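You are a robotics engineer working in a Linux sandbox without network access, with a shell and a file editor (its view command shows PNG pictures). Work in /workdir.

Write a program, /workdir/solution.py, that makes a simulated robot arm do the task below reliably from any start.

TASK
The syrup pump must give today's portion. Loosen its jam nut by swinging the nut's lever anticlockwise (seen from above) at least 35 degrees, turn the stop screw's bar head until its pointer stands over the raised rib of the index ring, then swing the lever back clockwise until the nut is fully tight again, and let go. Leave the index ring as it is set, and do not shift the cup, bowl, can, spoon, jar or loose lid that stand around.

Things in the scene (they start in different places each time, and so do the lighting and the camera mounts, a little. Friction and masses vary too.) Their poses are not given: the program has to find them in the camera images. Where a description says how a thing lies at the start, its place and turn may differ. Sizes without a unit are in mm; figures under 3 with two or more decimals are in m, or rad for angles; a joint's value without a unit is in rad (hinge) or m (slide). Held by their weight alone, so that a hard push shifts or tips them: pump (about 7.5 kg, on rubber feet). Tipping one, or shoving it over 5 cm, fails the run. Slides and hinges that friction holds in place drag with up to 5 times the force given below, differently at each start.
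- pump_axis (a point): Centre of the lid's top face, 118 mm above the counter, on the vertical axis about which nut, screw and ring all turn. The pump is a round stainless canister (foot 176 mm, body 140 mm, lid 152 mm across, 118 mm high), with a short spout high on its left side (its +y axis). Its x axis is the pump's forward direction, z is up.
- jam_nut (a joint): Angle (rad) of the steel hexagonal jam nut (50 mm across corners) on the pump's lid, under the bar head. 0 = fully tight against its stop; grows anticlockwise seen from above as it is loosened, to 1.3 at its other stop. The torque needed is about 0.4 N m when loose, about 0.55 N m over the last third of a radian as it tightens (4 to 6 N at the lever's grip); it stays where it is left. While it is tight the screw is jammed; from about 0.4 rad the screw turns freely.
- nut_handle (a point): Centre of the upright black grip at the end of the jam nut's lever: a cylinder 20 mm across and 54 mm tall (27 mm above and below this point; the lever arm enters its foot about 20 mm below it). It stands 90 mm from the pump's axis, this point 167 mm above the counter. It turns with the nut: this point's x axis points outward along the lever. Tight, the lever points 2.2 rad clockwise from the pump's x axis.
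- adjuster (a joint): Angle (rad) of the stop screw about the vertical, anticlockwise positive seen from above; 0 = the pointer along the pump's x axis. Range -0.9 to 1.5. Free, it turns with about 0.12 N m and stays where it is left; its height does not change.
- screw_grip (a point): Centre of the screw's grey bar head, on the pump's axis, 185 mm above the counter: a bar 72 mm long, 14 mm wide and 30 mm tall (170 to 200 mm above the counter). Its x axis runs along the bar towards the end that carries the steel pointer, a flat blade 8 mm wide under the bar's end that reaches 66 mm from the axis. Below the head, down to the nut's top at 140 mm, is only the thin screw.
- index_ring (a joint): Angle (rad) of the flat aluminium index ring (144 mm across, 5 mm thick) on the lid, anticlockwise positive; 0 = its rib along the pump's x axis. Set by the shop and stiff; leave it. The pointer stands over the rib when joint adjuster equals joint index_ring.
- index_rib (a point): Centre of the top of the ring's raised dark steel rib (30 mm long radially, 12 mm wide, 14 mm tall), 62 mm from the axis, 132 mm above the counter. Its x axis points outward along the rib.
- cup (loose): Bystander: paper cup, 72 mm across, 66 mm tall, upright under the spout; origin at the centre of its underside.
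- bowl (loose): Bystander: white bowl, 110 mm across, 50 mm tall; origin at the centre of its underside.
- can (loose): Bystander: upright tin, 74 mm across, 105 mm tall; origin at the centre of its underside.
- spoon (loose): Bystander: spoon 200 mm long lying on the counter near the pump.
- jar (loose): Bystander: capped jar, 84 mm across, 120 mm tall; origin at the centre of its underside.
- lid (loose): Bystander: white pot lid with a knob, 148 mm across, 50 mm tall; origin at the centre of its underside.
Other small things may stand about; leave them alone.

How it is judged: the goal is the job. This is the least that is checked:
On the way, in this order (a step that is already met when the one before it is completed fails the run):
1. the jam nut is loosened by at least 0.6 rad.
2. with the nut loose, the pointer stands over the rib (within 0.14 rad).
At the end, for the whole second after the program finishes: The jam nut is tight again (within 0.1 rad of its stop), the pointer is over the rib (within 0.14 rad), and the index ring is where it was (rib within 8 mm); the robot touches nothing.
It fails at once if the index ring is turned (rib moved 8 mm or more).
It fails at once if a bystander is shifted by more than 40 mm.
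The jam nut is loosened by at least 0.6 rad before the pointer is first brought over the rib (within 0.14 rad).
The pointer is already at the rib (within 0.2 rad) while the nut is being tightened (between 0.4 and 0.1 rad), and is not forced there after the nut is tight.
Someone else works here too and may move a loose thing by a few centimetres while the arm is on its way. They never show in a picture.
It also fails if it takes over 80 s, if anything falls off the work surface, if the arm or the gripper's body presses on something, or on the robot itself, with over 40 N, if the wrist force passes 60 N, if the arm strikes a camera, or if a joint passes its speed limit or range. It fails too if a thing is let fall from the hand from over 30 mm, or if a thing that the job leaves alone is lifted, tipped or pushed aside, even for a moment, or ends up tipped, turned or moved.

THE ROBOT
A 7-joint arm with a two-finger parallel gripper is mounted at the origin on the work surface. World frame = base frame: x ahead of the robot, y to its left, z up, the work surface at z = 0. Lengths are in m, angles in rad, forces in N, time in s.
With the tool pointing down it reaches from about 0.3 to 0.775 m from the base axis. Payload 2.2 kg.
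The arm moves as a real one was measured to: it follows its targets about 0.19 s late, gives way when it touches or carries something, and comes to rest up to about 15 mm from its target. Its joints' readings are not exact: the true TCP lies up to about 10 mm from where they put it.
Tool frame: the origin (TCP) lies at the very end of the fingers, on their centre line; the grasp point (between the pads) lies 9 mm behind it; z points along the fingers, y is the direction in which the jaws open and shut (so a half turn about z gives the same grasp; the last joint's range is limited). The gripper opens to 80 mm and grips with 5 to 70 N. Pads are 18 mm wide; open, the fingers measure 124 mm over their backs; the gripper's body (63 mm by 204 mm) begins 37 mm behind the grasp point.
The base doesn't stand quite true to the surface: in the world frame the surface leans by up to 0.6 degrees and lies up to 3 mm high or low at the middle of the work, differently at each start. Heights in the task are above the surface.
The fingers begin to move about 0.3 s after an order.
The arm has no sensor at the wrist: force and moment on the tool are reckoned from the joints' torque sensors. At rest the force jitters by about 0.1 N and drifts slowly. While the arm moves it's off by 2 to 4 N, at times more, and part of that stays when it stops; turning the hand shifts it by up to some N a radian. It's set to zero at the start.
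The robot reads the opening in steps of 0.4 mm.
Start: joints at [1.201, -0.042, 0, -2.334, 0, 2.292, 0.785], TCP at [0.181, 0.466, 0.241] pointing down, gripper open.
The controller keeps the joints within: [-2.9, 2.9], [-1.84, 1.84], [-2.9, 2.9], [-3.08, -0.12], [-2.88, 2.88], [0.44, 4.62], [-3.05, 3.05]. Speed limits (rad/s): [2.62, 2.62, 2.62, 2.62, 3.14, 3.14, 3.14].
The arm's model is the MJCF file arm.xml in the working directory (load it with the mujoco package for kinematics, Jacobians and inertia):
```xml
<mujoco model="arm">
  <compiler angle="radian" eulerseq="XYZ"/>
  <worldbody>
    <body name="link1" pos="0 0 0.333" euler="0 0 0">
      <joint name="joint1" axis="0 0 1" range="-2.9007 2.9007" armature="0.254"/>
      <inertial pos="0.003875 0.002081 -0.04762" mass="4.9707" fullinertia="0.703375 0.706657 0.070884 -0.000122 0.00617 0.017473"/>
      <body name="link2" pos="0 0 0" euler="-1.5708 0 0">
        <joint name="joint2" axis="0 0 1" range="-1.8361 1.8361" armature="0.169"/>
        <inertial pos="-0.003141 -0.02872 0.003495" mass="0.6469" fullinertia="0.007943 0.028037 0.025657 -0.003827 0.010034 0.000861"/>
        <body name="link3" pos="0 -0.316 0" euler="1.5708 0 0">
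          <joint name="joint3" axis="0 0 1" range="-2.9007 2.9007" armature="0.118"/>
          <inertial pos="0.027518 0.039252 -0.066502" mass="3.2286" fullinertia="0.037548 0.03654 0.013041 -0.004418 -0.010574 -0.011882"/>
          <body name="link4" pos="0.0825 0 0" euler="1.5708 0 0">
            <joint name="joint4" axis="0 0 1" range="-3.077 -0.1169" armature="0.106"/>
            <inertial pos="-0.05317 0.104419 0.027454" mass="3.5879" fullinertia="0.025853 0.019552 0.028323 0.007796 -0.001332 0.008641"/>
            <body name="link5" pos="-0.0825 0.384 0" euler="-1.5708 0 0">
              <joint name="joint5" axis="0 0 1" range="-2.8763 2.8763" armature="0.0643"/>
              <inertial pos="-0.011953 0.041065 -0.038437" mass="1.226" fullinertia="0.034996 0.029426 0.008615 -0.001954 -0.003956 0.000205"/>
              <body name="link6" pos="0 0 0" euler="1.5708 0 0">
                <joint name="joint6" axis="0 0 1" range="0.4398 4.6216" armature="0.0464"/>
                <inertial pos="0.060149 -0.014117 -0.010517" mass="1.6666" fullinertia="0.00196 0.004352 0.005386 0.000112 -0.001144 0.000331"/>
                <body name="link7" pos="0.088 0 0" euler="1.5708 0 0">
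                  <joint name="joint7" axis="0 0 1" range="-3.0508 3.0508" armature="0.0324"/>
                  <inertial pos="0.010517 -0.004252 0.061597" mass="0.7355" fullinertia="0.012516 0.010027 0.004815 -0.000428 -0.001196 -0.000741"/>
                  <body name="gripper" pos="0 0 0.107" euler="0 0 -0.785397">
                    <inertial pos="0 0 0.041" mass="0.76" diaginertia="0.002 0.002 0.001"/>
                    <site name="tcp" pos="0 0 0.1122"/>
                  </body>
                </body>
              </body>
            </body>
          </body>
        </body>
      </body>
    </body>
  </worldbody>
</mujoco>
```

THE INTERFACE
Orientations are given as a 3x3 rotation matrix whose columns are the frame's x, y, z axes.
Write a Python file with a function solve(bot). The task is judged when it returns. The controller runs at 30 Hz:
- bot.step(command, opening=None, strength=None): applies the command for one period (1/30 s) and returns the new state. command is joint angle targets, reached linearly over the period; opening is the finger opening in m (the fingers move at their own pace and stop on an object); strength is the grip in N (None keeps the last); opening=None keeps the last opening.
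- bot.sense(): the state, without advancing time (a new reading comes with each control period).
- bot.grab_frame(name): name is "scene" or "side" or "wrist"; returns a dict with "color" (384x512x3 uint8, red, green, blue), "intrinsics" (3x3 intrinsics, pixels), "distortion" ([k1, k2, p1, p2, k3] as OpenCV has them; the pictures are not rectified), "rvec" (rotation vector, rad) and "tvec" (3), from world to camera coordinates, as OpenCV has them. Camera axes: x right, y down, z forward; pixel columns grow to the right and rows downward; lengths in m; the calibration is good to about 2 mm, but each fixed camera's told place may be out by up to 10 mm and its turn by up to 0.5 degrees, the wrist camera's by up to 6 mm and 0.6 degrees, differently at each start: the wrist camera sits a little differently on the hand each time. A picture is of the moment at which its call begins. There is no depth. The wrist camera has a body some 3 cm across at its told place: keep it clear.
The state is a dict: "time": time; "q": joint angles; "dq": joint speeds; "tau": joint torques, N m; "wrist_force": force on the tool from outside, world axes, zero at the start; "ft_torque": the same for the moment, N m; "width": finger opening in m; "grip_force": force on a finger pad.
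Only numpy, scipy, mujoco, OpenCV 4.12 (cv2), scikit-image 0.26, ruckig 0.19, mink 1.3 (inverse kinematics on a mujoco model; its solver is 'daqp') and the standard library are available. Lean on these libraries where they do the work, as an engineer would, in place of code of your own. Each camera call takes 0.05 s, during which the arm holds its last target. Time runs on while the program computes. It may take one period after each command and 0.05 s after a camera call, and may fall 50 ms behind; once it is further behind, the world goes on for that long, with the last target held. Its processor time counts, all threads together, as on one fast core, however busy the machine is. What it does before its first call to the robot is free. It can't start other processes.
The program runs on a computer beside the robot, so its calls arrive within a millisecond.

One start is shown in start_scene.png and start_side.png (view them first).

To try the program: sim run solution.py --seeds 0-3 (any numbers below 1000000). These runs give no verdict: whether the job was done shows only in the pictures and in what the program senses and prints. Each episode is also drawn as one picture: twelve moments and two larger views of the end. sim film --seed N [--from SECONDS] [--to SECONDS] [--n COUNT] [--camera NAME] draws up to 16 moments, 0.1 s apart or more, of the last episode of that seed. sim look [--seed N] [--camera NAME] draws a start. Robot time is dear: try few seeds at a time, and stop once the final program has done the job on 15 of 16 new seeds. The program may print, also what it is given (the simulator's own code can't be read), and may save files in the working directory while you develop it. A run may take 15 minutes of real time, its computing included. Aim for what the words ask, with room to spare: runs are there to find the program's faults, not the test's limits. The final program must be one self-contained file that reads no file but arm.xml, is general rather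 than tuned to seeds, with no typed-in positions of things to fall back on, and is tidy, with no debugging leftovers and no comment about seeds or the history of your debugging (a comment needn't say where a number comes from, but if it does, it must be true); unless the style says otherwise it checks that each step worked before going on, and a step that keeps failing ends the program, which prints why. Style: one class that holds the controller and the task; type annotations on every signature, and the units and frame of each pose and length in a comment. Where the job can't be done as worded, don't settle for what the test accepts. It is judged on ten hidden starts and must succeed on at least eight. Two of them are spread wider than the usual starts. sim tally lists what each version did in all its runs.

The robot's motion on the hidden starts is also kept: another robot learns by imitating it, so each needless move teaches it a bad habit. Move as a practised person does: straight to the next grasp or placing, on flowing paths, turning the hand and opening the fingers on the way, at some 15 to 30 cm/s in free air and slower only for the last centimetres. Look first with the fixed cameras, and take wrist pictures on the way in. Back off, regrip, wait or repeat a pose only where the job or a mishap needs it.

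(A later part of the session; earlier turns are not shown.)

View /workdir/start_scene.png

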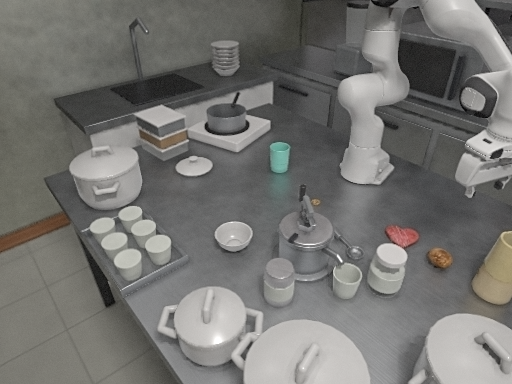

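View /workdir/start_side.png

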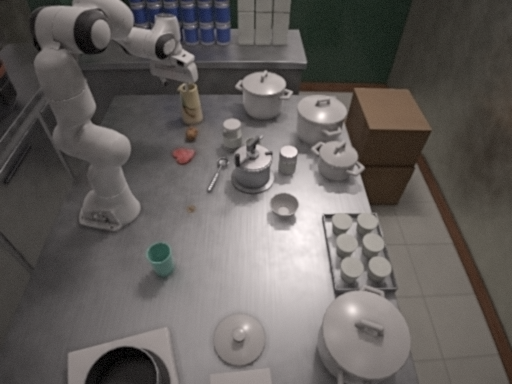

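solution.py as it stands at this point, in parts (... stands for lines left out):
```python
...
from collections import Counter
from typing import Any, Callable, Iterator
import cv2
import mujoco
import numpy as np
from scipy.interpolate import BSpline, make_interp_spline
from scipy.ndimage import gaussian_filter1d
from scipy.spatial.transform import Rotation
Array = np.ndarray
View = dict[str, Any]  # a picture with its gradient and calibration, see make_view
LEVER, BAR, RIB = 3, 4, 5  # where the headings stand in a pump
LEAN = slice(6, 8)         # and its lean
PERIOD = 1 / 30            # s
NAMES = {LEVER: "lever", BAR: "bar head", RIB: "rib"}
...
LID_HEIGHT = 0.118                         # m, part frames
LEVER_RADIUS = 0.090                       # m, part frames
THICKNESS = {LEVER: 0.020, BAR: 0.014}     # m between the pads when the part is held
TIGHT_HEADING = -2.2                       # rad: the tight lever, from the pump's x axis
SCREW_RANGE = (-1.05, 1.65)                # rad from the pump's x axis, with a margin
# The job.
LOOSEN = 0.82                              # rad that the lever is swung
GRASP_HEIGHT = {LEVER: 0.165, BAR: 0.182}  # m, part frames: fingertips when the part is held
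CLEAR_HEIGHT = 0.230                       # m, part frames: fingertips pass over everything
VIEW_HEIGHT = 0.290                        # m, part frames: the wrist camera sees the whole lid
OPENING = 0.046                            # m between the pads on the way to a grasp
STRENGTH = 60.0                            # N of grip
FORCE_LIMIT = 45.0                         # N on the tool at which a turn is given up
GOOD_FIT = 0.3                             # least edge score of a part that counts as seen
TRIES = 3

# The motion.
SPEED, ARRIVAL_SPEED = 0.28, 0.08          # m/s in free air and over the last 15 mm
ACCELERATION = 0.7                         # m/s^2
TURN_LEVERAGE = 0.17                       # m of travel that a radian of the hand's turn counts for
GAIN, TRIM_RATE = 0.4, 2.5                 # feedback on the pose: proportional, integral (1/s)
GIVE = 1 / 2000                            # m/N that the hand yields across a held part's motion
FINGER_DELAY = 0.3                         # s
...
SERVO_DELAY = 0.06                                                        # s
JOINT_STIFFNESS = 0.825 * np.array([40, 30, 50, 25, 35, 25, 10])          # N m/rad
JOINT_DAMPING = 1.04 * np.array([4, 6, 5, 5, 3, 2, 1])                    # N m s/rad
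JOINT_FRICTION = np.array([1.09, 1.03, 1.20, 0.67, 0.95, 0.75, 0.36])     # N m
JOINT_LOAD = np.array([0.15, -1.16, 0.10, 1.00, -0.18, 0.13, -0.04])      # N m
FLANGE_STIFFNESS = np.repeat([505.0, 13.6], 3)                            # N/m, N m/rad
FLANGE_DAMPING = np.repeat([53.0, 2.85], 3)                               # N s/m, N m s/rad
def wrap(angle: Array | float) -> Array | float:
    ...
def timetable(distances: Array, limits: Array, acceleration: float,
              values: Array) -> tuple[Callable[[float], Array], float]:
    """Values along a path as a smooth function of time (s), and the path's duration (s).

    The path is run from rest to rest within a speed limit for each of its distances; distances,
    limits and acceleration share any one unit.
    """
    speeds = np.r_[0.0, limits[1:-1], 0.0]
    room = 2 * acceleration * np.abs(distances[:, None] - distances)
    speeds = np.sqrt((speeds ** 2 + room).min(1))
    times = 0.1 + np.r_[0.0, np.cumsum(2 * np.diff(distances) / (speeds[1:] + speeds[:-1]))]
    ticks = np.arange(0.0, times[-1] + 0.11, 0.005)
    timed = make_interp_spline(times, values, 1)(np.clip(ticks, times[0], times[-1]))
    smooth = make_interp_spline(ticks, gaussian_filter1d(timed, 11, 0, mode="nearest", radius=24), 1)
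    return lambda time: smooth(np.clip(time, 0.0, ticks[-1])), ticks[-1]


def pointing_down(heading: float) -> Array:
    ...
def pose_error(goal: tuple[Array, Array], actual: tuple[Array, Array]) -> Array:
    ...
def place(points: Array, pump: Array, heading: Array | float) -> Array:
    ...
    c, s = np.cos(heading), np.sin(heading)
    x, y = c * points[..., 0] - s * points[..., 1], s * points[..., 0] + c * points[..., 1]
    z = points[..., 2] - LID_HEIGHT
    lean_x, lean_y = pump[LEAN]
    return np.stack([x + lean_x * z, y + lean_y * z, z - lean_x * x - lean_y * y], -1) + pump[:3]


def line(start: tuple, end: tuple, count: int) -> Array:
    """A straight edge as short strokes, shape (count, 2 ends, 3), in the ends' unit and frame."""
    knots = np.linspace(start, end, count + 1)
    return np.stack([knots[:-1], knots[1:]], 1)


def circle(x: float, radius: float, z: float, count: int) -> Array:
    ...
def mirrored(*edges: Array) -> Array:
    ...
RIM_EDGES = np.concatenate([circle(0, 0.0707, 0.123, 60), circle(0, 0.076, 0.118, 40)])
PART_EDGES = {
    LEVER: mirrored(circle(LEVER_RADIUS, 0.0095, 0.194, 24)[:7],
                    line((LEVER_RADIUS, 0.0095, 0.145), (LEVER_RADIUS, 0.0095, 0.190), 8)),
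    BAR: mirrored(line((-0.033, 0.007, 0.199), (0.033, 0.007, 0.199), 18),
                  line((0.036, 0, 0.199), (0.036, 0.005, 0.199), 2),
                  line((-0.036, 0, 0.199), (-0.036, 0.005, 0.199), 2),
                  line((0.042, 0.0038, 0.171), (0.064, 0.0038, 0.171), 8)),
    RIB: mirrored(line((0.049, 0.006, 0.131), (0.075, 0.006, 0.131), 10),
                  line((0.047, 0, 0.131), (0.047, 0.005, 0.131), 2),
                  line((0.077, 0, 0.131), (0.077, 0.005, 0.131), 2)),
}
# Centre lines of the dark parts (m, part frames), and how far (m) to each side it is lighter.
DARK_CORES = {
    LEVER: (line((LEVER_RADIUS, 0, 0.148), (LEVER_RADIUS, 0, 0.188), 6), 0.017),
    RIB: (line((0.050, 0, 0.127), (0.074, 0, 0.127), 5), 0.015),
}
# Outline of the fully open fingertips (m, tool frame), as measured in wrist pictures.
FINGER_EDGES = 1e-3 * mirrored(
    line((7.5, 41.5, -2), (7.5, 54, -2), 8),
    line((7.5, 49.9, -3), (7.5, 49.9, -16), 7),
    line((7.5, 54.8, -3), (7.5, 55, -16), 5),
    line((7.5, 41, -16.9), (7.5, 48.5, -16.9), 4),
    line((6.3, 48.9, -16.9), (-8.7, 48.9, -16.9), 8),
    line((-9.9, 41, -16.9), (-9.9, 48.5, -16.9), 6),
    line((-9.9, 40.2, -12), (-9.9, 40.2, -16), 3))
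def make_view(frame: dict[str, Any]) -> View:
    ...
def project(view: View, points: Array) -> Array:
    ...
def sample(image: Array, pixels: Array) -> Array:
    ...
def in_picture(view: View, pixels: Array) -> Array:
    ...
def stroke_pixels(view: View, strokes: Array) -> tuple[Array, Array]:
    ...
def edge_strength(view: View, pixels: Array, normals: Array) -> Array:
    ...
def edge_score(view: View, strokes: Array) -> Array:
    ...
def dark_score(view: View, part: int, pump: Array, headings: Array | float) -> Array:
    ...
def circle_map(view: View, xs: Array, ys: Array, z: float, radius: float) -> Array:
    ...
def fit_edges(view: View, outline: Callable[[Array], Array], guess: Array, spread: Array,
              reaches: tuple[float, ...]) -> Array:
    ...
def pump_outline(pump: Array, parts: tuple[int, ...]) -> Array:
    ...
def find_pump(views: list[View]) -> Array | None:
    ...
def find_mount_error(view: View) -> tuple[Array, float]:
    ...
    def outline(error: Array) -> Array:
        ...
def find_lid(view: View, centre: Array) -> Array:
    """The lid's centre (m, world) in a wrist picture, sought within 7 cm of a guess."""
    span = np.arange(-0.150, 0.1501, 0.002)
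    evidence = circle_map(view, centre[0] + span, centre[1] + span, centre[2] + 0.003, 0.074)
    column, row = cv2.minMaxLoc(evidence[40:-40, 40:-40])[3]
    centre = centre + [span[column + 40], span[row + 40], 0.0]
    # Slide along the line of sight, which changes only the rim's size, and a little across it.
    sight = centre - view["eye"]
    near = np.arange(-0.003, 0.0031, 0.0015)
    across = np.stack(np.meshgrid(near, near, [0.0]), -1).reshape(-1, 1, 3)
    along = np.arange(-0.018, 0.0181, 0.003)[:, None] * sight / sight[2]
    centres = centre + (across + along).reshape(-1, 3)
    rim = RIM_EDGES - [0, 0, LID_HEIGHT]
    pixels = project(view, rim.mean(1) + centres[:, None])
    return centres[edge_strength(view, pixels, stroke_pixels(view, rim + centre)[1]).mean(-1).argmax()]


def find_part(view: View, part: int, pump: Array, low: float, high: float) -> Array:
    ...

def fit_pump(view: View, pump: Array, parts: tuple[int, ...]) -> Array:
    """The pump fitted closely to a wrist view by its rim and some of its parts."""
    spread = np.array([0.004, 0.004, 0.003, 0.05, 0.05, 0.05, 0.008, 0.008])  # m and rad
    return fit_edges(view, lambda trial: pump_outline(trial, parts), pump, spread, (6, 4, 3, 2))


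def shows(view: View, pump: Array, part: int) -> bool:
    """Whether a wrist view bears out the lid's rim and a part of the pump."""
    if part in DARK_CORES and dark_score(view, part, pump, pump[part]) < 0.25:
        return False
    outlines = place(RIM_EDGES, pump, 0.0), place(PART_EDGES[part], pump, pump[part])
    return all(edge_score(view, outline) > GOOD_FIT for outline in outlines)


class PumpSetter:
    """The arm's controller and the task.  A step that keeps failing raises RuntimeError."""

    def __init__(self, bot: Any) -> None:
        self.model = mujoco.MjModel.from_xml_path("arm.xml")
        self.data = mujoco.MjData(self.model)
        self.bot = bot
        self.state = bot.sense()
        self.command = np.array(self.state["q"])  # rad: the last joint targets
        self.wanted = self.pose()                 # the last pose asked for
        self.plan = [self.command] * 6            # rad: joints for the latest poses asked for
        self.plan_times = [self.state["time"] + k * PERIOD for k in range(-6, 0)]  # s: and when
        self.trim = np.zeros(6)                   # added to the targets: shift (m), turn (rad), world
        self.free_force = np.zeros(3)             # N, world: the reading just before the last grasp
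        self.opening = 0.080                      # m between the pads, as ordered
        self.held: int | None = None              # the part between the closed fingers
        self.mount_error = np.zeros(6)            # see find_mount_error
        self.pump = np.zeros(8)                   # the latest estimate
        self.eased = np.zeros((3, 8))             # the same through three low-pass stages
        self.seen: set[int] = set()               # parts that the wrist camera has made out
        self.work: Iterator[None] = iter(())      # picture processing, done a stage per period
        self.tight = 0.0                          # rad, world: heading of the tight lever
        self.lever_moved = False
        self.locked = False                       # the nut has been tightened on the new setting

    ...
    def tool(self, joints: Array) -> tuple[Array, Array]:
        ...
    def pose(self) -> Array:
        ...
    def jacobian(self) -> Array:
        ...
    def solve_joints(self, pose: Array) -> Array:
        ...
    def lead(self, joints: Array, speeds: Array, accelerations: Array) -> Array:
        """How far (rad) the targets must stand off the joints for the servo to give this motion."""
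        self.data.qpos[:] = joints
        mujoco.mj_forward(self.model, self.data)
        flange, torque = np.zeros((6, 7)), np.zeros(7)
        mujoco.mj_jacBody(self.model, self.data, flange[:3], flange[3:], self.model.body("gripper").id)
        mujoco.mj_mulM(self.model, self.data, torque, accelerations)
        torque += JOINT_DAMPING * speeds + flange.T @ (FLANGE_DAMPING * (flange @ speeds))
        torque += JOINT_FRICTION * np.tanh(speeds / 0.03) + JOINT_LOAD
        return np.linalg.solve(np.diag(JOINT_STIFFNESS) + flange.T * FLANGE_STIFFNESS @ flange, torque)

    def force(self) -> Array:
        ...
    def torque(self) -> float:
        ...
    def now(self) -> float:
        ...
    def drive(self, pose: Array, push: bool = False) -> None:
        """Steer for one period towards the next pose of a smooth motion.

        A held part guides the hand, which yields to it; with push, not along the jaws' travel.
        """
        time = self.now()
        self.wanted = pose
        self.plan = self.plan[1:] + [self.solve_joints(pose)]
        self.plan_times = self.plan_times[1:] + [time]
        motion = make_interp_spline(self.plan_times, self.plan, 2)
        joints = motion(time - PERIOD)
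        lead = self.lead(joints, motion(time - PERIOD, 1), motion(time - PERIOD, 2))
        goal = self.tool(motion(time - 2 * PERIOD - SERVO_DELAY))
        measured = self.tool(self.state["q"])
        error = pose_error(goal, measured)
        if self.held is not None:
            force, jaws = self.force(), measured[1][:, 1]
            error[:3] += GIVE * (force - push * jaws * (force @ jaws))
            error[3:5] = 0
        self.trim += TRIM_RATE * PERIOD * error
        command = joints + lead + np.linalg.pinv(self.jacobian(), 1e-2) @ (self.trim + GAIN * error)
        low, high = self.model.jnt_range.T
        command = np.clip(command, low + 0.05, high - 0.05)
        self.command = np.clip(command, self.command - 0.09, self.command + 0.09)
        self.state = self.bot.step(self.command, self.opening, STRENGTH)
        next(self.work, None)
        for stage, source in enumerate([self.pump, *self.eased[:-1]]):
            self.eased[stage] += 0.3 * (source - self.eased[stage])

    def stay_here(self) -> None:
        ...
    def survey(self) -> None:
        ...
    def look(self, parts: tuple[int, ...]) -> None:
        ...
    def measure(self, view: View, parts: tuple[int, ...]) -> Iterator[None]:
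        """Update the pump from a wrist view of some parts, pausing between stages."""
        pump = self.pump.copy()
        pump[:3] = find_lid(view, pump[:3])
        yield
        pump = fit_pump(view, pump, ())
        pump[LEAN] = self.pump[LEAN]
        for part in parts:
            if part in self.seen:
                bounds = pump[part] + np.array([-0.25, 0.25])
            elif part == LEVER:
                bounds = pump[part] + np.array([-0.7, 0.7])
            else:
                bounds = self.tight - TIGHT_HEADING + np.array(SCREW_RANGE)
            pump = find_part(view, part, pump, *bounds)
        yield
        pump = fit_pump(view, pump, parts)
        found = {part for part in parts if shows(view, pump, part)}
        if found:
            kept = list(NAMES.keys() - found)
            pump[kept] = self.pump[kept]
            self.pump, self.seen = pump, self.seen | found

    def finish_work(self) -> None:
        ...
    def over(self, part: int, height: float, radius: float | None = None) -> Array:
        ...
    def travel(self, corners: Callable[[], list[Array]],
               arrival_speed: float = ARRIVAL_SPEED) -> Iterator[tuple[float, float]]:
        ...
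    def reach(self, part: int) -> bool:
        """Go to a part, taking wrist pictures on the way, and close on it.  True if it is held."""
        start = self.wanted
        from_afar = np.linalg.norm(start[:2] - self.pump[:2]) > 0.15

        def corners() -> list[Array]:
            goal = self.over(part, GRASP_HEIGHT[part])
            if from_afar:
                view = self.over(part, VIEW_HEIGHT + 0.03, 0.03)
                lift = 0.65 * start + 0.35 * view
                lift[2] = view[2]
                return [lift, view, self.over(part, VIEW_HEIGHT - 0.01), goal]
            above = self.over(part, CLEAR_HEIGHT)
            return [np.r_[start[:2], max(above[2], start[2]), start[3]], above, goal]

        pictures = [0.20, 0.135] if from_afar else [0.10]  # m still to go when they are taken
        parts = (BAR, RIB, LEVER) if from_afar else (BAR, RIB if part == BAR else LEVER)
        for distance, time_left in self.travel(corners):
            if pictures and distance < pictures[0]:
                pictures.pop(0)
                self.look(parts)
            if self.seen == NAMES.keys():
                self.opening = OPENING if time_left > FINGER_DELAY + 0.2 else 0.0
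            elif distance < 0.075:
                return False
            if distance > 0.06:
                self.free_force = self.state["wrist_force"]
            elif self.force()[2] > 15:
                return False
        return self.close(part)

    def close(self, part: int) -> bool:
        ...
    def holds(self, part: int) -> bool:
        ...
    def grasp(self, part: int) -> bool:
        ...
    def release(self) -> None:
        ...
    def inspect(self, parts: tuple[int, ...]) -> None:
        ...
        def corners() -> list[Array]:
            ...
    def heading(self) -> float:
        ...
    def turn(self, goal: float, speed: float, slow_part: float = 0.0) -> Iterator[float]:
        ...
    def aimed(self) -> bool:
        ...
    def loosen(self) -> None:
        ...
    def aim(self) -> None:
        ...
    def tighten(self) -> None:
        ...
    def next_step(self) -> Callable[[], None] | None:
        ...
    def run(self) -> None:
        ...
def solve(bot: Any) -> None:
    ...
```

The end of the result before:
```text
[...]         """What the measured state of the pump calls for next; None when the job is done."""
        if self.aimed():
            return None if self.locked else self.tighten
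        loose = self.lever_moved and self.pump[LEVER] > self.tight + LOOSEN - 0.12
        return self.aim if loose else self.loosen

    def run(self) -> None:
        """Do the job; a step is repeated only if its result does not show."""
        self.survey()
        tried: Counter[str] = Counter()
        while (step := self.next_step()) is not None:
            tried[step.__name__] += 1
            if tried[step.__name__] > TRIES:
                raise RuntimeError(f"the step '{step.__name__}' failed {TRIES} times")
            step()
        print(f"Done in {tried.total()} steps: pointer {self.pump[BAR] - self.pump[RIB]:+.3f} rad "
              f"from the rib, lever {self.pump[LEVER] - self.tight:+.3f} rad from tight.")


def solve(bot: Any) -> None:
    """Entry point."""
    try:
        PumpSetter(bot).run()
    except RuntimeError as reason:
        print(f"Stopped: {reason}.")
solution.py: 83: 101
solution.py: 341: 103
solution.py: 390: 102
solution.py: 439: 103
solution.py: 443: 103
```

```bash
cd /workdir; python - <<'E'
s=open('solution.py').read()
def rep(a,b):
    global s
    assert s.count(a)==1,a
    s=s.replace(a,b)
def between(a,b,new):
    global s
    i=s.index(a);j=s.index(b,i);s=s[:i]+new+s[j:]
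rep("FORCE_LIMIT = 45.0","FORCE_LIMIT = 35.0")
rep('''    smooth = make_interp_spline(ticks, gaussian_filter1d(timed, 11, 0, mode="nearest", radius=24), 1)
''','''    timed = gaussian_filter1d(timed, 11, axis=0, mode="nearest", radius=24)
    smooth = make_interp_spline(ticks, timed, 1)
''')
rep('''    return centres[edge_strength(view, pixels, stroke_pixels(view, rim + centre)[1]).mean(-1).argmax()]
''','''    normals = stroke_pixels(view, rim + centre)[1]
    return centres[edge_strength(view, pixels, normals).mean(-1).argmax()]
''')
rep("# added to the targets: shift (m), turn (rad), world","# on the targets: shift (m), turn (rad), world")
rep('''        mujoco.mj_jacBody(self.model, self.data, flange[:3], flange[3:], self.model.body("gripper").id)
''','''        gripper = self.model.body("gripper").id
        mujoco.mj_jacBody(self.model, self.data, flange[:3], flange[3:], gripper)
''')
rep('''        return np.linalg.solve(np.diag(JOINT_STIFFNESS) + flange.T * FLANGE_STIFFNESS @ flange, torque)
''','''        stiffness = np.diag(JOINT_STIFFNESS) + flange.T * FLANGE_STIFFNESS @ flange
        return np.linalg.solve(stiffness, torque)
''')
between("def shows(","class PumpSetter",'''def shows(view: View, pump: Array, part: int) -> bool:
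    """Whether a wrist view bears out the lid's rim and a part of the pump."""
    rim = edge_score(view, place(RIM_EDGES, pump, 0.0))
    outline = edge_score(view, place(PART_EDGES[part], pump, pump[part]))
    # Brush marks can pass for edges, so a dark part that does not look dark must fit very well.
    pale = part in DARK_CORES and dark_score(view, part, pump, pump[part]) < 0.25
    return bool(rim > GOOD_FIT and outline > (0.65 if pale else GOOD_FIT))


''')
rep("# Outline of the fully open fingertips (m, tool frame), as measured in wrist pictures.","# Outline of the fully open fingertips (m, tool frame; typed in mm), measured in wrist pictures.")
rep("def line(start: tuple, end: tuple,","def line(start: tuple[float, ...], end: tuple[float, ...],")
rep("        self.lever_moved = False\n","        self.lever_moved = False                  # the first loosening has begun\n")
rep("        pump = fit_pump(view, pump, ())\n        pump[LEAN] = self.pump[LEAN]\n","        pump = fit_pump(view, pump, ())\n        pump[LEAN] = self.pump[LEAN]  # the rim alone says little about the lean\n")
rep("        motion = make_interp_spline(self.plan_times","        # Work one period behind the plan, where its speed and acceleration are known.\n        motion = make_interp_spline(self.plan_times")
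rep("            error[3:5] = 0\n","            error[3:5] = 0  # don't strain to tilt the part\n")
rep("        for distance, time_left in self.travel(corners):\n","        # Stop short if a part has not been made out, or if the fingertips land on something.\n        for distance, time_left in self.travel(corners):\n")
open('solution.py','w').write(s)
E
awk 'length>100{print FILENAME": "FNR": "length}' solution.py; sed -n 280,470p solution.py; sim run solution.py --seeds 1000-1007 | grep -v printed
```

```text
    """The pump, to a centimetre or two, from the fixed cameras; its bar is not yet measured."""
    xs, ys = np.arange(0.20, 0.88, 0.004), np.arange(-0.48, 0.56, 0.004)  # m, world
    maps = [circle_map(view, xs, ys, 0.119, 0.075) + 0.6 * circle_map(view, xs, ys, 0.008, 0.088)
            for view in views]
    # Each camera's calibration may put the pump a few cells from where the other does.
    both = sum(cv2.GaussianBlur(cv2.dilate(one, np.ones((7, 7))), (0, 0), 1) for one in maps)
    both[np.hypot(*np.meshgrid(xs, ys)) > 0.78] = 0
    headings = np.arange(-np.pi, np.pi, 0.04)
    from_forward = wrap(headings - headings[:, None] + TIGHT_HEADING)
    possible = (from_forward > SCREW_RANGE[0]) & (from_forward < SCREW_RANGE[1])
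    best, pump = 1.3, None
    for _ in range(4):
        row, column = np.unravel_index(both.argmax(), both.shape)
        top, left = max(row - 5, 0), max(column - 5, 0)
        seen, dark = [], {LEVER: 0.0, RIB: 0.0}
        for view, one in zip(views, maps):
            j, i = cv2.minMaxLoc(one[top:row + 6, left:column + 6])[3]
            seen.append(np.r_[xs[left + j], ys[top + i], LID_HEIGHT, np.zeros(5)])
            for part in dark:
                dark[part] += gaussian_filter1d(
                    dark_score(view, part, seen[-1], headings), 1.5, mode="wrap")
        pairs = dark[LEVER][:, None] + 0.6 * dark[RIB] * possible
        lever, rib = headings[list(np.unravel_index(pairs.argmax(), pairs.shape))]
        score = both[row, column] + pairs.max()
        if score > best:
            best, pump = score, np.mean(seen, 0) + [0, 0, 0, lever, rib, rib, 0, 0]
        both[max(row - 12, 0):row + 13, max(column - 12, 0):column + 13] = 0
    return pump


def find_mount_error(view: View) -> tuple[Array, float]:
    """The wrist camera's error from the open fingers in a view (tool frame), and the fit's score.

    The error is [shift (m), turn (rotation vector, rad)] in the tool frame, true less told.
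    """
    def outline(error: Array) -> Array:
        turn = cv2.Rodrigues(error[3:])[0]
        return (FINGER_EDGES - view["eye"] - error[:3]) @ turn + view["eye"]

    span = np.arange(-0.007, 0.0071, 0.001)
    shifts = np.stack(np.meshgrid(span, span, span[1::2]), -1).reshape(-1, 3)
    pixels = project(view, FINGER_EDGES.mean(1) - shifts[:, None])
    scores = edge_strength(view, pixels, stroke_pixels(view, FINGER_EDGES)[1]).mean(-1)
    error = fit_edges(view, outline, np.r_[shifts[scores.argmax()], 0, 0, 0],
                      np.repeat([0.004, 0.003], 3), (4, 3, 2))
    return error, float(edge_score(view, outline(error)))


def find_lid(view: View, centre: Array) -> Array:
    """The lid's centre (m, world) in a wrist picture, sought within 7 cm of a guess."""
    span = np.arange(-0.150, 0.1501, 0.002)
    evidence = circle_map(view, centre[0] + span, centre[1] + span, centre[2] + 0.003, 0.074)
    column, row = cv2.minMaxLoc(evidence[40:-40, 40:-40])[3]
    centre = centre + [span[column + 40], span[row + 40], 0.0]
    # Slide along the line of sight, which changes only the rim's size, and a little across it.
    sight = centre - view["eye"]
    near = np.arange(-0.003, 0.0031, 0.0015)
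    across = np.stack(np.meshgrid(near, near, [0.0]), -1).reshape(-1, 1, 3)
    along = np.arange(-0.018, 0.0181, 0.003)[:, None] * sight / sight[2]
    centres = centre + (across + along).reshape(-1, 3)
    rim = RIM_EDGES - [0, 0, LID_HEIGHT]
    pixels = project(view, rim.mean(1) + centres[:, None])
    normals = stroke_pixels(view, rim + centre)[1]
    return centres[edge_strength(view, pixels, normals).mean(-1).argmax()]


def find_part(view: View, part: int, pump: Array, low: float, high: float) -> Array:
    """The pump with a part at the heading (rad, world, within bounds) that best fits a wrist view.

    The bar stands highest over the lid, so it also tells the lean across its length.
    """
    headings = np.arange(low, high, 0.02)
    leans = np.arange(-0.03, 0.031, 0.01) if part == BAR else np.zeros(1)
    edges = PART_EDGES[part]
    sideways = (edges[..., 2:] - LID_HEIGHT) * [0, 1, 0]
    scores = np.array([edge_score(view, place(edges + lean * sideways, pump, headings))
                       for lean in leans])
    if part in DARK_CORES:
        scores = scores + dark_score(view, part, pump, headings)
    row, column = np.unravel_index(gaussian_filter1d(scores, 0.8).argmax(), scores.shape)
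    found = pump.copy()
    found[part] = headings[column]
    found[LEAN] += leans[row] * np.array([-np.sin(found[part]), np.cos(found[part])])
    return found


def fit_pump(view: View, pump: Array, parts: tuple[int, ...]) -> Array:
    """The pump fitted closely to a wrist view by its rim and some of its parts."""
    spread = np.array([0.004, 0.004, 0.003, 0.05, 0.05, 0.05, 0.008, 0.008])  # m and rad
    return fit_edges(view, lambda trial: pump_outline(trial, parts), pump, spread, (6, 4, 3, 2))


def shows(view: View, pump: Array, part: int) -> bool:
    """Whether a wrist view bears out the lid's rim and a part of the pump."""
    rim = edge_score(view, place(RIM_EDGES, pump, 0.0))
    outline = edge_score(view, place(PART_EDGES[part], pump, pump[part]))
    # Brush marks can pass for edges, so a dark part that does not look dark must fit very well.
    pale = part in DARK_CORES and dark_score(view, part, pump, pump[part]) < 0.25
    return bool(rim > GOOD_FIT and outline > (0.65 if pale else GOOD_FIT))


class PumpSetter:
    """The arm's controller and the task.  A step that keeps failing raises RuntimeError."""

    def __init__(self, bot: Any) -> None:
        self.model = mujoco.MjModel.from_xml_path("arm.xml")
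        self.data = mujoco.MjData(self.model)
        self.bot = bot
        self.state = bot.sense()
        self.command = np.array(self.state["q"])  # rad: the last joint targets
        self.wanted = self.pose()                 # the last pose asked for
        self.plan = [self.command] * 6            # rad: joints for the latest poses asked for
        self.plan_times = [self.state["time"] + k * PERIOD for k in range(-6, 0)]  # s: and when
        self.trim = np.zeros(6)                   # on the targets: shift (m), turn (rad), world
        self.free_force = np.zeros(3)             # N, world: the reading just before the last grasp
        self.opening = 0.080                      # m between the pads, as ordered
        self.held: int | None = None              # the part between the closed fingers
        self.mount_error = np.zeros(6)            # see find_mount_error
        self.pump = np.zeros(8)                   # the latest estimate
        self.eased = np.zeros((3, 8))             # the same through three low-pass stages
        self.seen: set[int] = set()               # parts that the wrist camera has made out
        self.work: Iterator[None] = iter(())      # picture processing, done a stage per period
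        self.tight = 0.0                          # rad, world: heading of the tight lever
        self.lever_moved = False                  # the first loosening has begun
        self.locked = False                       # the nut has been tightened on the new setting

    # ---- Kinematics and servo ----

    def tool(self, joints: Array) -> tuple[Array, Array]:
        """The tool's place (m) and rotation in the world at some joint angles (rad)."""
        self.data.qpos[:] = joints
        mujoco.mj_kinematics(self.model, self.data)
        return self.data.site_xpos[0].copy(), self.data.site_xmat[0].reshape(3, 3).copy()

    def pose(self) -> Array:
        """The measured pose; its heading is counted as the joints do, without wrapping."""
        joints = self.state["q"]
        position, rotation = self.tool(joints)
        about = joints[0] + np.pi / 4 - joints[6]
        return np.r_[position, about + wrap(np.arctan2(rotation[1, 0], rotation[0, 0]) - about)]

    def jacobian(self) -> Array:
        """The tool's Jacobian (world) at the joints last given to tool(); joint 3 stays put."""
        jacobian = np.zeros((6, 7))
        mujoco.mj_comPos(self.model, self.data)
        mujoco.mj_jacSite(self.model, self.data, jacobian[:3], jacobian[3:], 0)
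        jacobian[:, 2] = 0
        return jacobian

    def solve_joints(self, pose: Array) -> Array:
        """Joint angles (rad) for a pose close to the last one."""
        joints = self.plan[-1].copy()
        for _ in range(3):
            miss = pose_error((pose[:3], pointing_down(pose[3])), self.tool(joints))
            joints += np.linalg.pinv(self.jacobian(), 1e-2) @ miss
        return joints

    def lead(self, joints: Array, speeds: Array, accelerations: Array) -> Array:
        """How far (rad) the targets must stand off the joints for the servo to give this motion."""
        self.data.qpos[:] = joints
        mujoco.mj_forward(self.model, self.data)
        flange, torque = np.zeros((6, 7)), np.zeros(7)
        gripper = self.model.body("gripper").id
        mujoco.mj_jacBody(self.model, self.data, flange[:3], flange[3:], gripper)
        mujoco.mj_mulM(self.model, self.data, torque, accelerations)
        torque += JOINT_DAMPING * speeds + flange.T @ (FLANGE_DAMPING * (flange @ speeds))
        torque += JOINT_FRICTION * np.tanh(speeds / 0.03) + JOINT_LOAD
        stiffness = np.diag(JOINT_STIFFNESS) + flange.T * FLANGE_STIFFNESS @ flange
        return np.linalg.solve(stiffness, torque)

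    def force(self) -> Array:
        """Force on the tool (N, world) since the last grasp began."""
        return self.state["wrist_force"] - self.free_force

    def torque(self) -> float:
        """Moment (N m, anticlockwise) of the load on the tool about the pump's axis."""
        arm = self.pose()[:3] - self.pump[:3]
        return self.state["ft_torque"][2] + np.cross(arm, self.force())[2]

    def now(self) -> float:
        """Refresh the state and return its time (s)."""
        self.state = self.bot.sense()
        return self.state["time"]

    def drive(self, pose: Array, push: bool = False) -> None:
        """Steer for one period towards the next pose of a smooth motion.

        A held part guides the hand, which yields to it; with push, not along the jaws' travel.
        """
        time = self.now()
        self.wanted = pose
seed 1000: ran (16.64 s, 0.11 s of it while the program computed)
  peaks (forces smoothed over 0.04 s; joint_speed as a share of its limit): {'wrist_N': 7.98, 'joint_speed': 0.56}
    Done in 3 steps: pointer +0.016 rad from the rib, lever +0.006 rad from tight.
seed 1001: ran (16.54 s, 0.11 s of it while the program computed)
  peaks (forces smoothed over 0.04 s; joint_speed as a share of its limit): {'wrist_N': 6.26, 'joint_speed': 0.56}
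    Done in 3 steps: pointer -0.016 rad from the rib, lever -0.001 rad from tight.
seed 1002: ran (16.4 s)
  peaks (forces smoothed over 0.04 s; joint_speed as a share of its limit): {'wrist_N': 6.23, 'joint_speed': 0.56}
    Done in 3 steps: pointer -0.013 rad from the rib, lever +0.002 rad from tight.
seed 1003: ran (16.23 s)
  peaks (forces smoothed over 0.04 s; joint_speed as a share of its limit): {'wrist_N': 7.67, 'joint_speed': 0.56}
    Done in 3 steps: pointer -0.002 rad from the rib, lever -0.012 rad from tight.
seed 1004: ran (16.67 s)
  peaks (forces smoothed over 0.04 s; joint_speed as a share of its limit): {'wrist_N': 7.68, 'joint_speed': 0.55}
    Done in 3 steps: pointer +0.002 rad from the rib, lever -0.007 rad from tight.
seed 1005: ran (15.47 s)
  peaks (forces smoothed over 0.04 s; joint_speed as a share of its limit): {'wrist_N': 6.46, 'joint_speed': 0.56}
    Done in 3 steps: pointer +0.002 rad from the rib, lever +0.007 rad from tight.
seed 1006: ran (16.47 s)
  peaks (forces smoothed over 0.04 s; joint_speed as a share of its limit): {'wrist_N': 7.91, 'joint_speed': 0.56}
    Done in 3 steps: pointer -0.007 rad from the rib, lever -0.004 rad from tight.
seed 1007: ran (15.48 s, 0.05 s of it while the program computed)
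  peaks (forces smoothed over 0.04 s; joint_speed as a share of its limit): {'wrist_N': 8.09, 'joint_speed': 0.56}
    Done in 3 steps: pointer +0.004 rad from the rib, lever +0.016 rad from tight.
seed 1000 drawn, picture: /workdir/pics/film_54_1000.png
seed 1001 drawn, picture: /workdir/pics/film_54_1001.png
seed 1002 drawn, picture: /workdir/pics/film_54_1002.png
seed 1003 drawn, picture: /workdir/pics/film_54_1003.png
seed 1004 drawn, picture: /workdir/pics/film_54_1004.png
seed 1005 drawn, picture: /workdir/pics/film_54_1005.png
seed 1006 drawn, picture: /workdir/pics/film_54_1006.png
seed 1007 drawn, picture: /workdir/pics/film_54_1007.png
8 run
```

```bash
cd /workdir; sim run solution.py --seeds 1008-1015 | grep -v -e printed -e drawn; python - <<'E'
import cv2,glob,numpy as np
I=[cv2.imread(glob.glob(f'pics/film_*_{s}.png')[0]) for s in range(1000,1016)]
T=[i[675:1075,70:530] for i in I]
cv2.imwrite('pics/a.png',np.vstack([np.hstack(T[i:i+4]) for i in range(0,16,4)]))
T=[np.hstack([i[:225,:300],i[450:675,900:1200]]) for i in I]+[I[0][:225,:600]*0]*2
cv2.imwrite('pics/b.png',np.vstack([np.hstack(T[i:i+3]) for i in range(0,18,3)]))
E
sim tally solution.py
```

View /workdir/pics/a.png

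View /workdir/pics/b.png

```text
seed 1008: ran (16.07 s)
  peaks (forces smoothed over 0.04 s; joint_speed as a share of its limit): {'wrist_N': 8.01, 'joint_speed': 0.55}
    Done in 3 steps: pointer +0.001 rad from the rib, lever -0.009 rad from tight.
seed 1009: ran (15.8 s)
  peaks (forces smoothed over 0.04 s; joint_speed as a share of its limit): {'wrist_N': 6.84, 'joint_speed': 0.56}
    Done in 3 steps: pointer +0.006 rad from the rib, lever -0.004 rad from tight.
seed 1010: ran (16.03 s)
  peaks (forces smoothed over 0.04 s; joint_speed as a share of its limit): {'wrist_N': 7.29, 'joint_speed': 0.55}
    Done in 3 steps: pointer -0.010 rad from the rib, lever -0.001 rad from tight.
seed 1011: ran (16.65 s, 0.05 s of it while the program computed)
  peaks (forces smoothed over 0.04 s; joint_speed as a share of its limit): {'wrist_N': 7.62, 'joint_speed': 0.56}
    Done in 3 steps: pointer -0.005 rad from the rib, lever -0.004 rad from tight.
seed 1012: ran (15.73 s)
  peaks (forces smoothed over 0.04 s; joint_speed as a share of its limit): {'wrist_N': 6.17, 'joint_speed': 0.56}
    Done in 3 steps: pointer -0.003 rad from the rib, lever +0.002 rad from tight.
seed 1013: ran (15.6 s)
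  peaks (forces smoothed over 0.04 s; joint_speed as a share of its limit): {'wrist_N': 6.67, 'joint_speed': 0.56}
    Done in 3 steps: pointer +0.002 rad from the rib, lever +0.006 rad from tight.
seed 1014: ran (17.02 s, 0.16 s of it while the program computed)
  peaks (forces smoothed over 0.04 s; joint_speed as a share of its limit): {'wrist_N': 7.44, 'joint_speed': 0.56}
    Done in 3 steps: pointer -0.023 rad from the rib, lever -0.016 rad from tight.
seed 1015: ran (16.32 s, 0.08 s of it while the program computed)
  peaks (forces smoothed over 0.04 s; joint_speed as a share of its limit): {'wrist_N': 7.07, 'joint_speed': 0.55}
    Done in 3 steps: pointer -0.007 rad from the rib, lever +0.014 rad from tight.
8 run
version 1, dev/snap.py: 12 runs, on seeds 0-11; peak wrist force 0 N, highest fall 0 mm, largest shift of a thing to be left alone 0 mm
version 2, dev/hover.py: 12 runs, on seeds 0-11; peak wrist force 2 N, highest fall 0 mm, largest shift of a thing to be left alone 0 mm
version 3, dev/dbg.py: 1 runs, on seeds 0; peak wrist force 13 N, highest fall 0 mm, largest shift of a thing to be left alone 0 mm
version 4, dev/dbg.py: 3 runs, on seeds 1-3; peak wrist force 11 N, highest fall 0 mm, largest shift of a thing to be left alone 0 mm
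version 5, dev/dbg.py: 8 runs, on seeds 4-11; peak wrist force 9 N, highest fall 0 mm, largest shift of a thing to be left alone 0 mm
version 6, dev/dbg.py: 8 runs, on seeds 6-7,20-25; peak wrist force 8 N, highest fall 0 mm, largest shift of a thing to be left alone 0 mm
version 7, dev/fault_True.py: 1 runs, on seeds 30; peak wrist force 8 N, highest fall 0 mm, largest shift of a thing to be left alone 0 mm
version 8, dev/fault_False.py: 1 runs, on seeds 31; peak wrist force 7 N, highest fall 0 mm, largest shift of a thing to be left alone 0 mm
version 9, solution.py as it stands: 16 runs, on seeds 1000-1015; peak wrist force 8 N, highest fall 0 mm, largest shift of a thing to be left alone 0 mm
```

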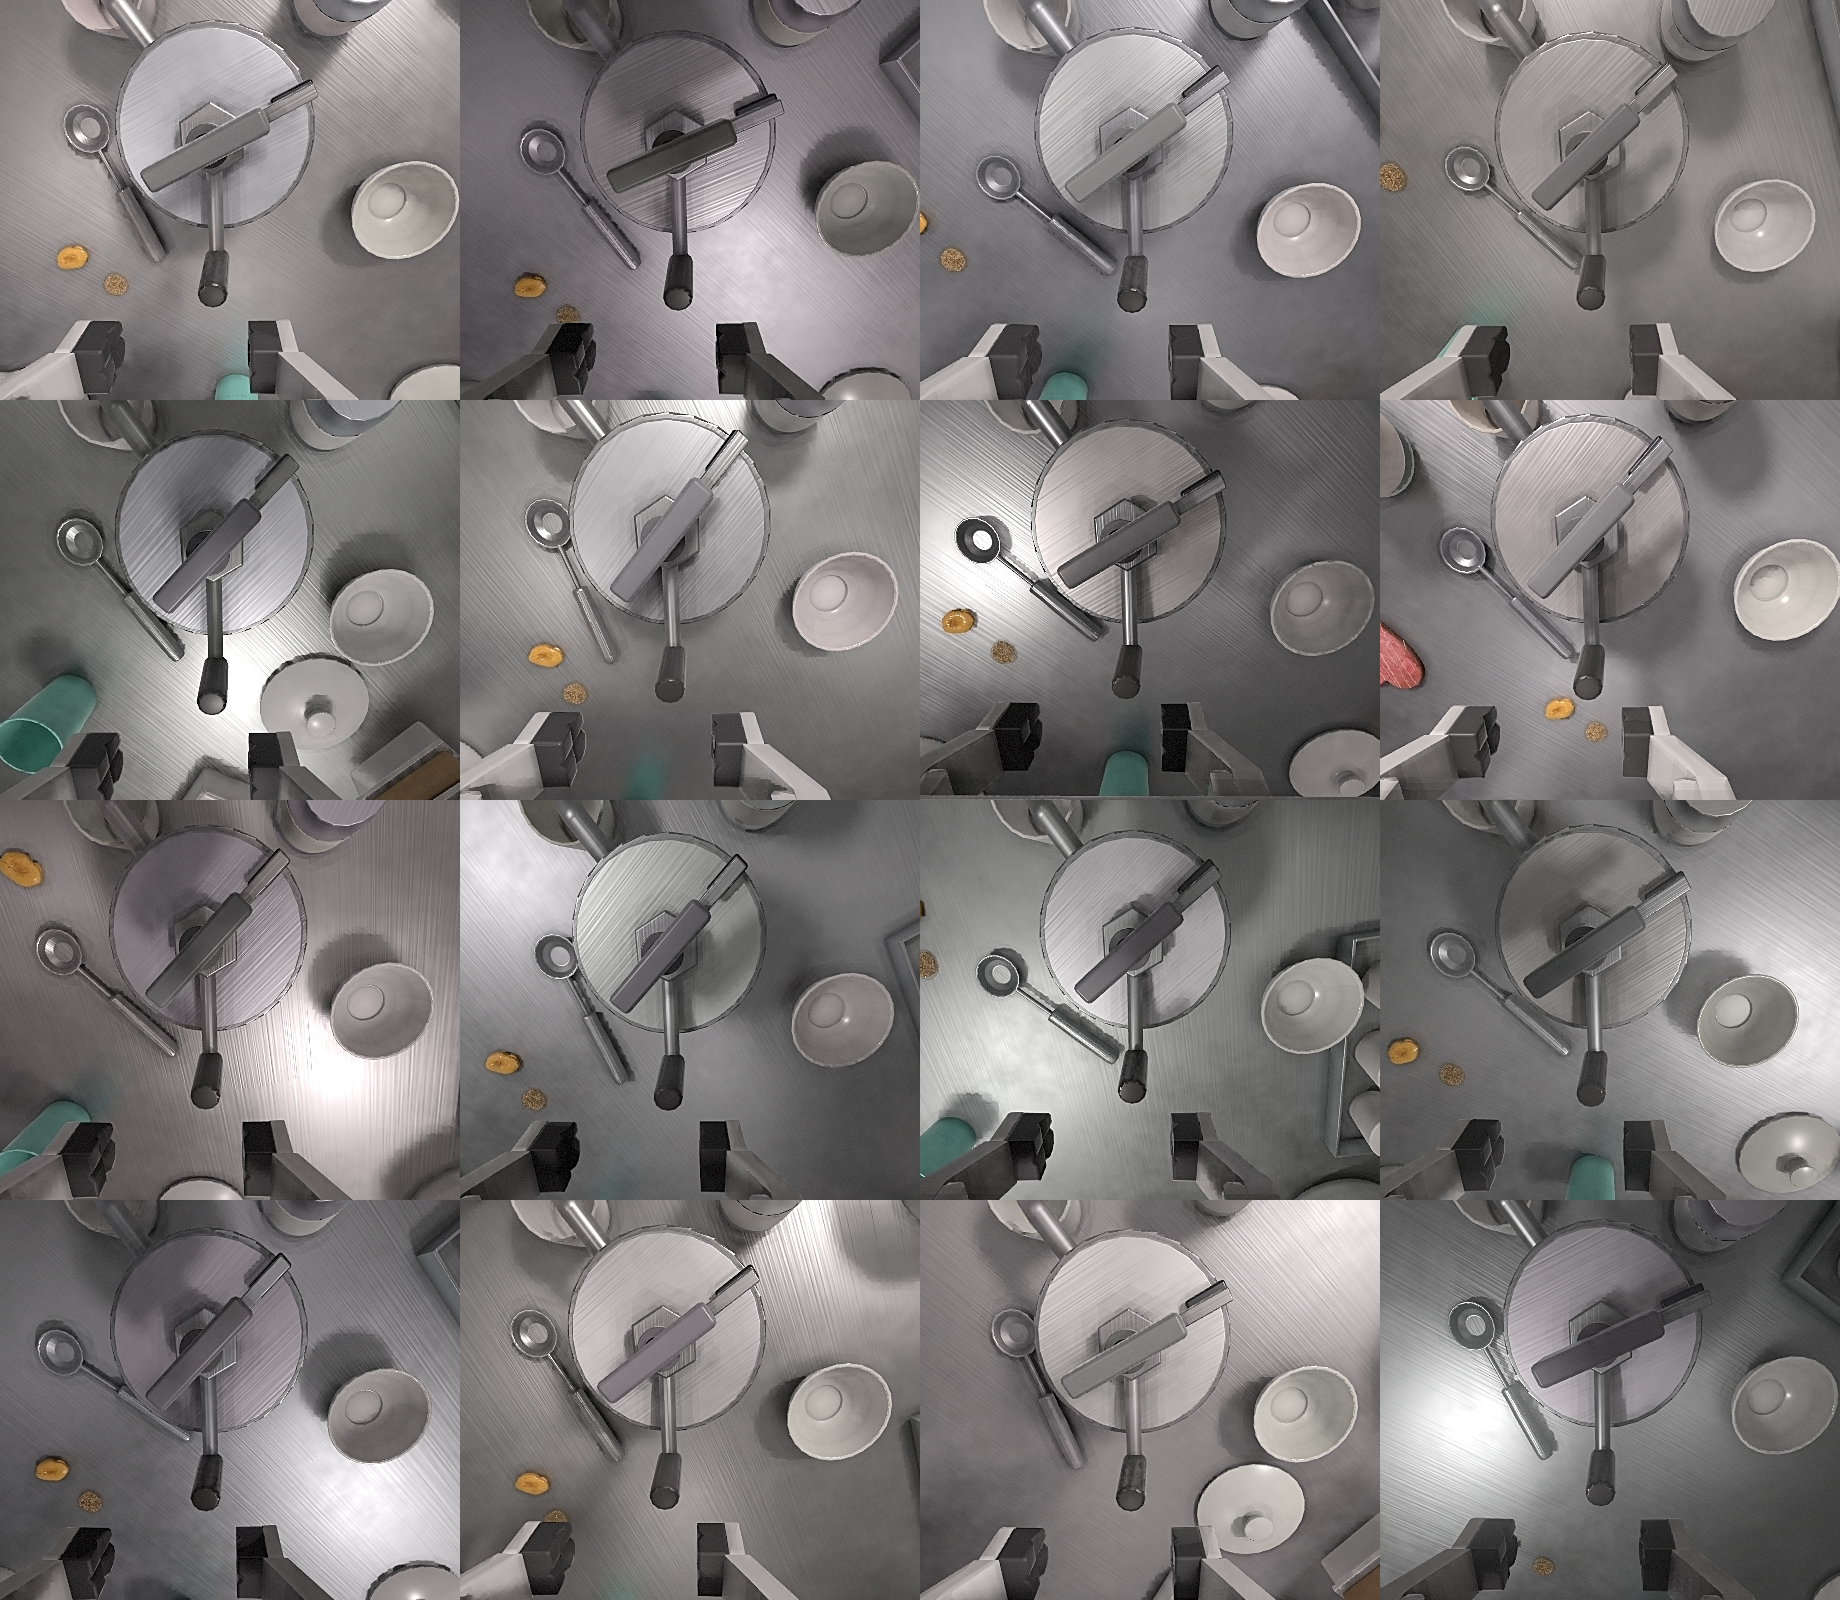

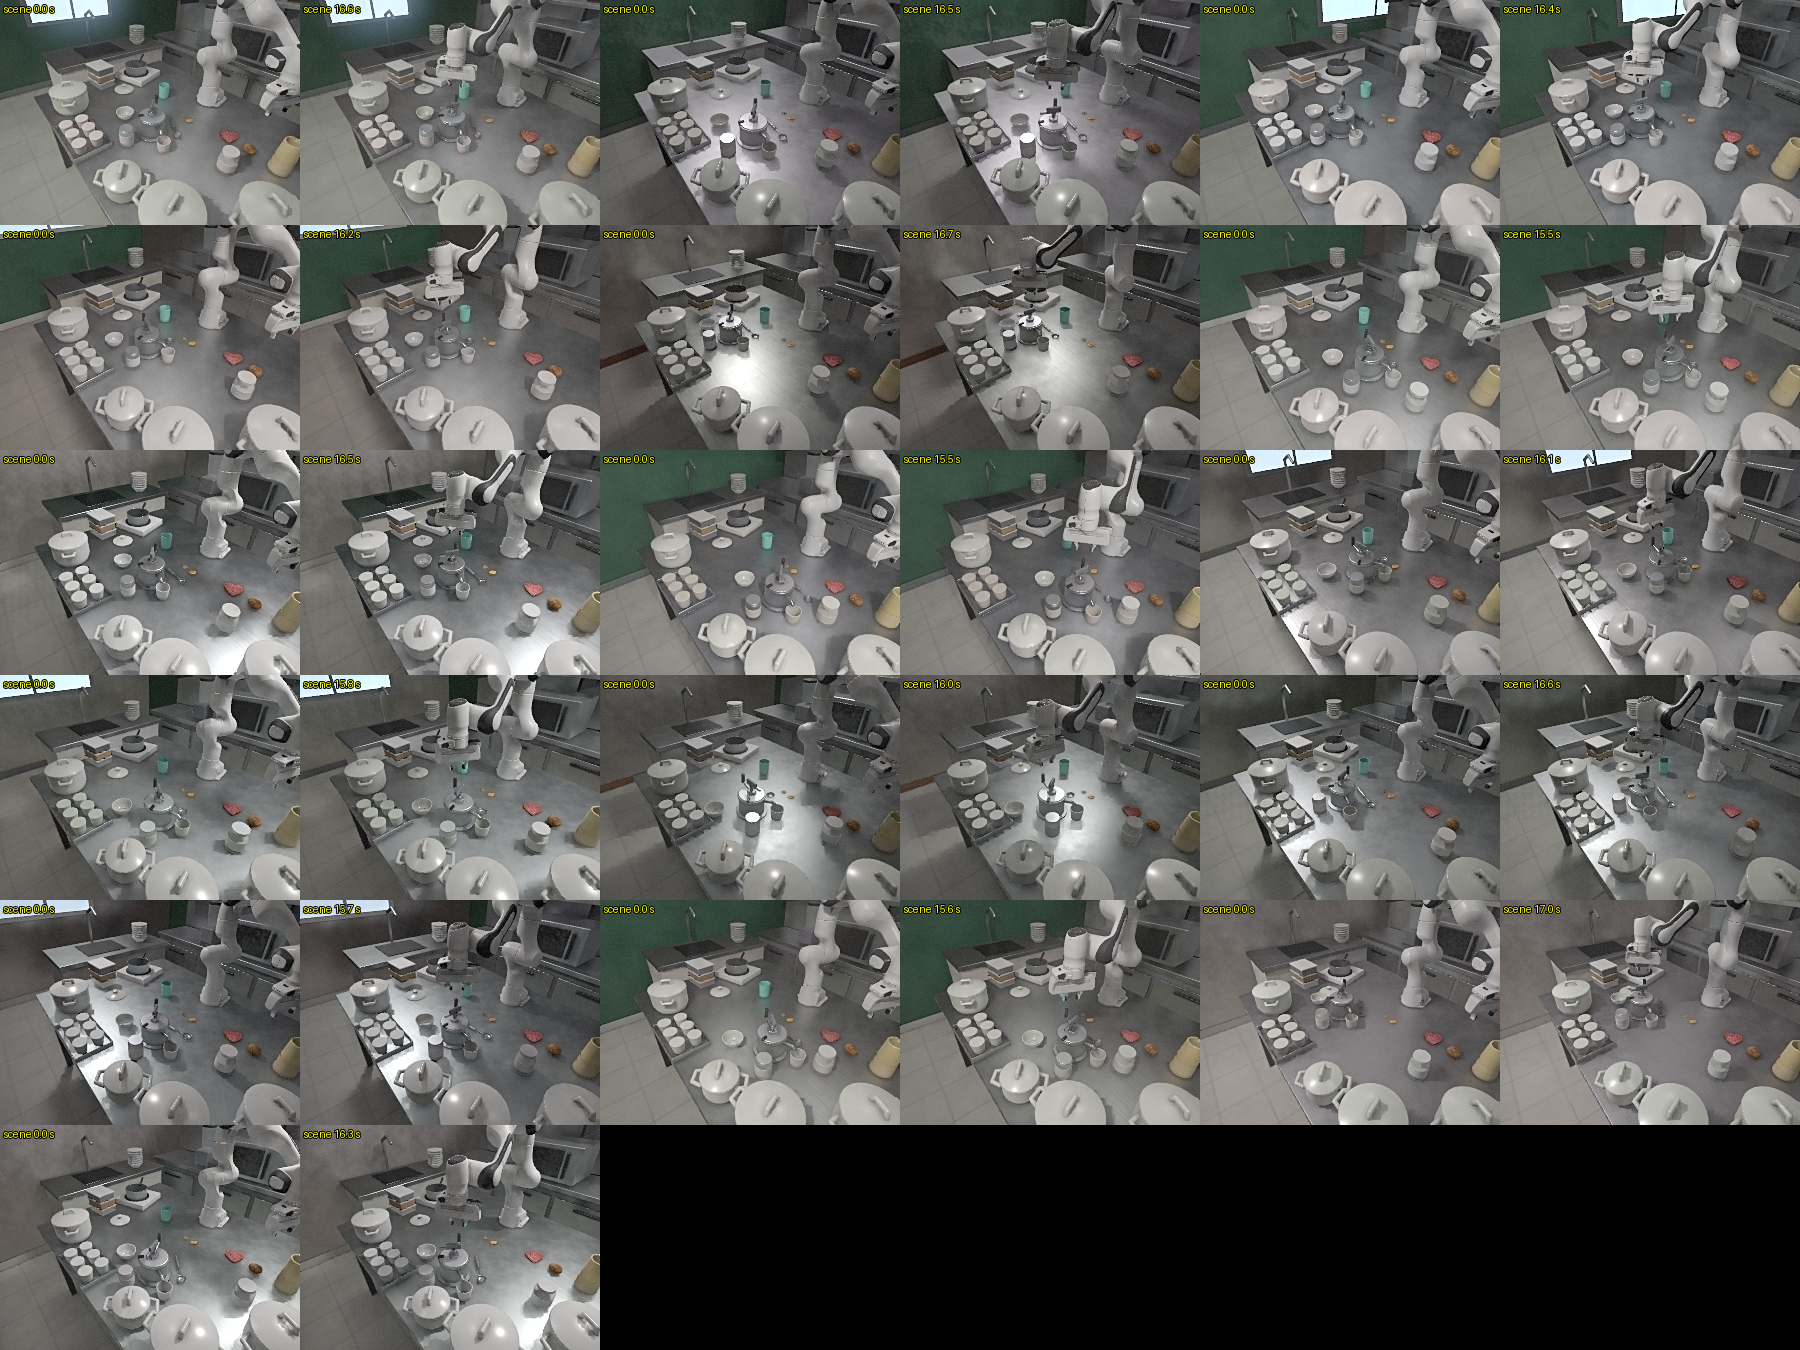

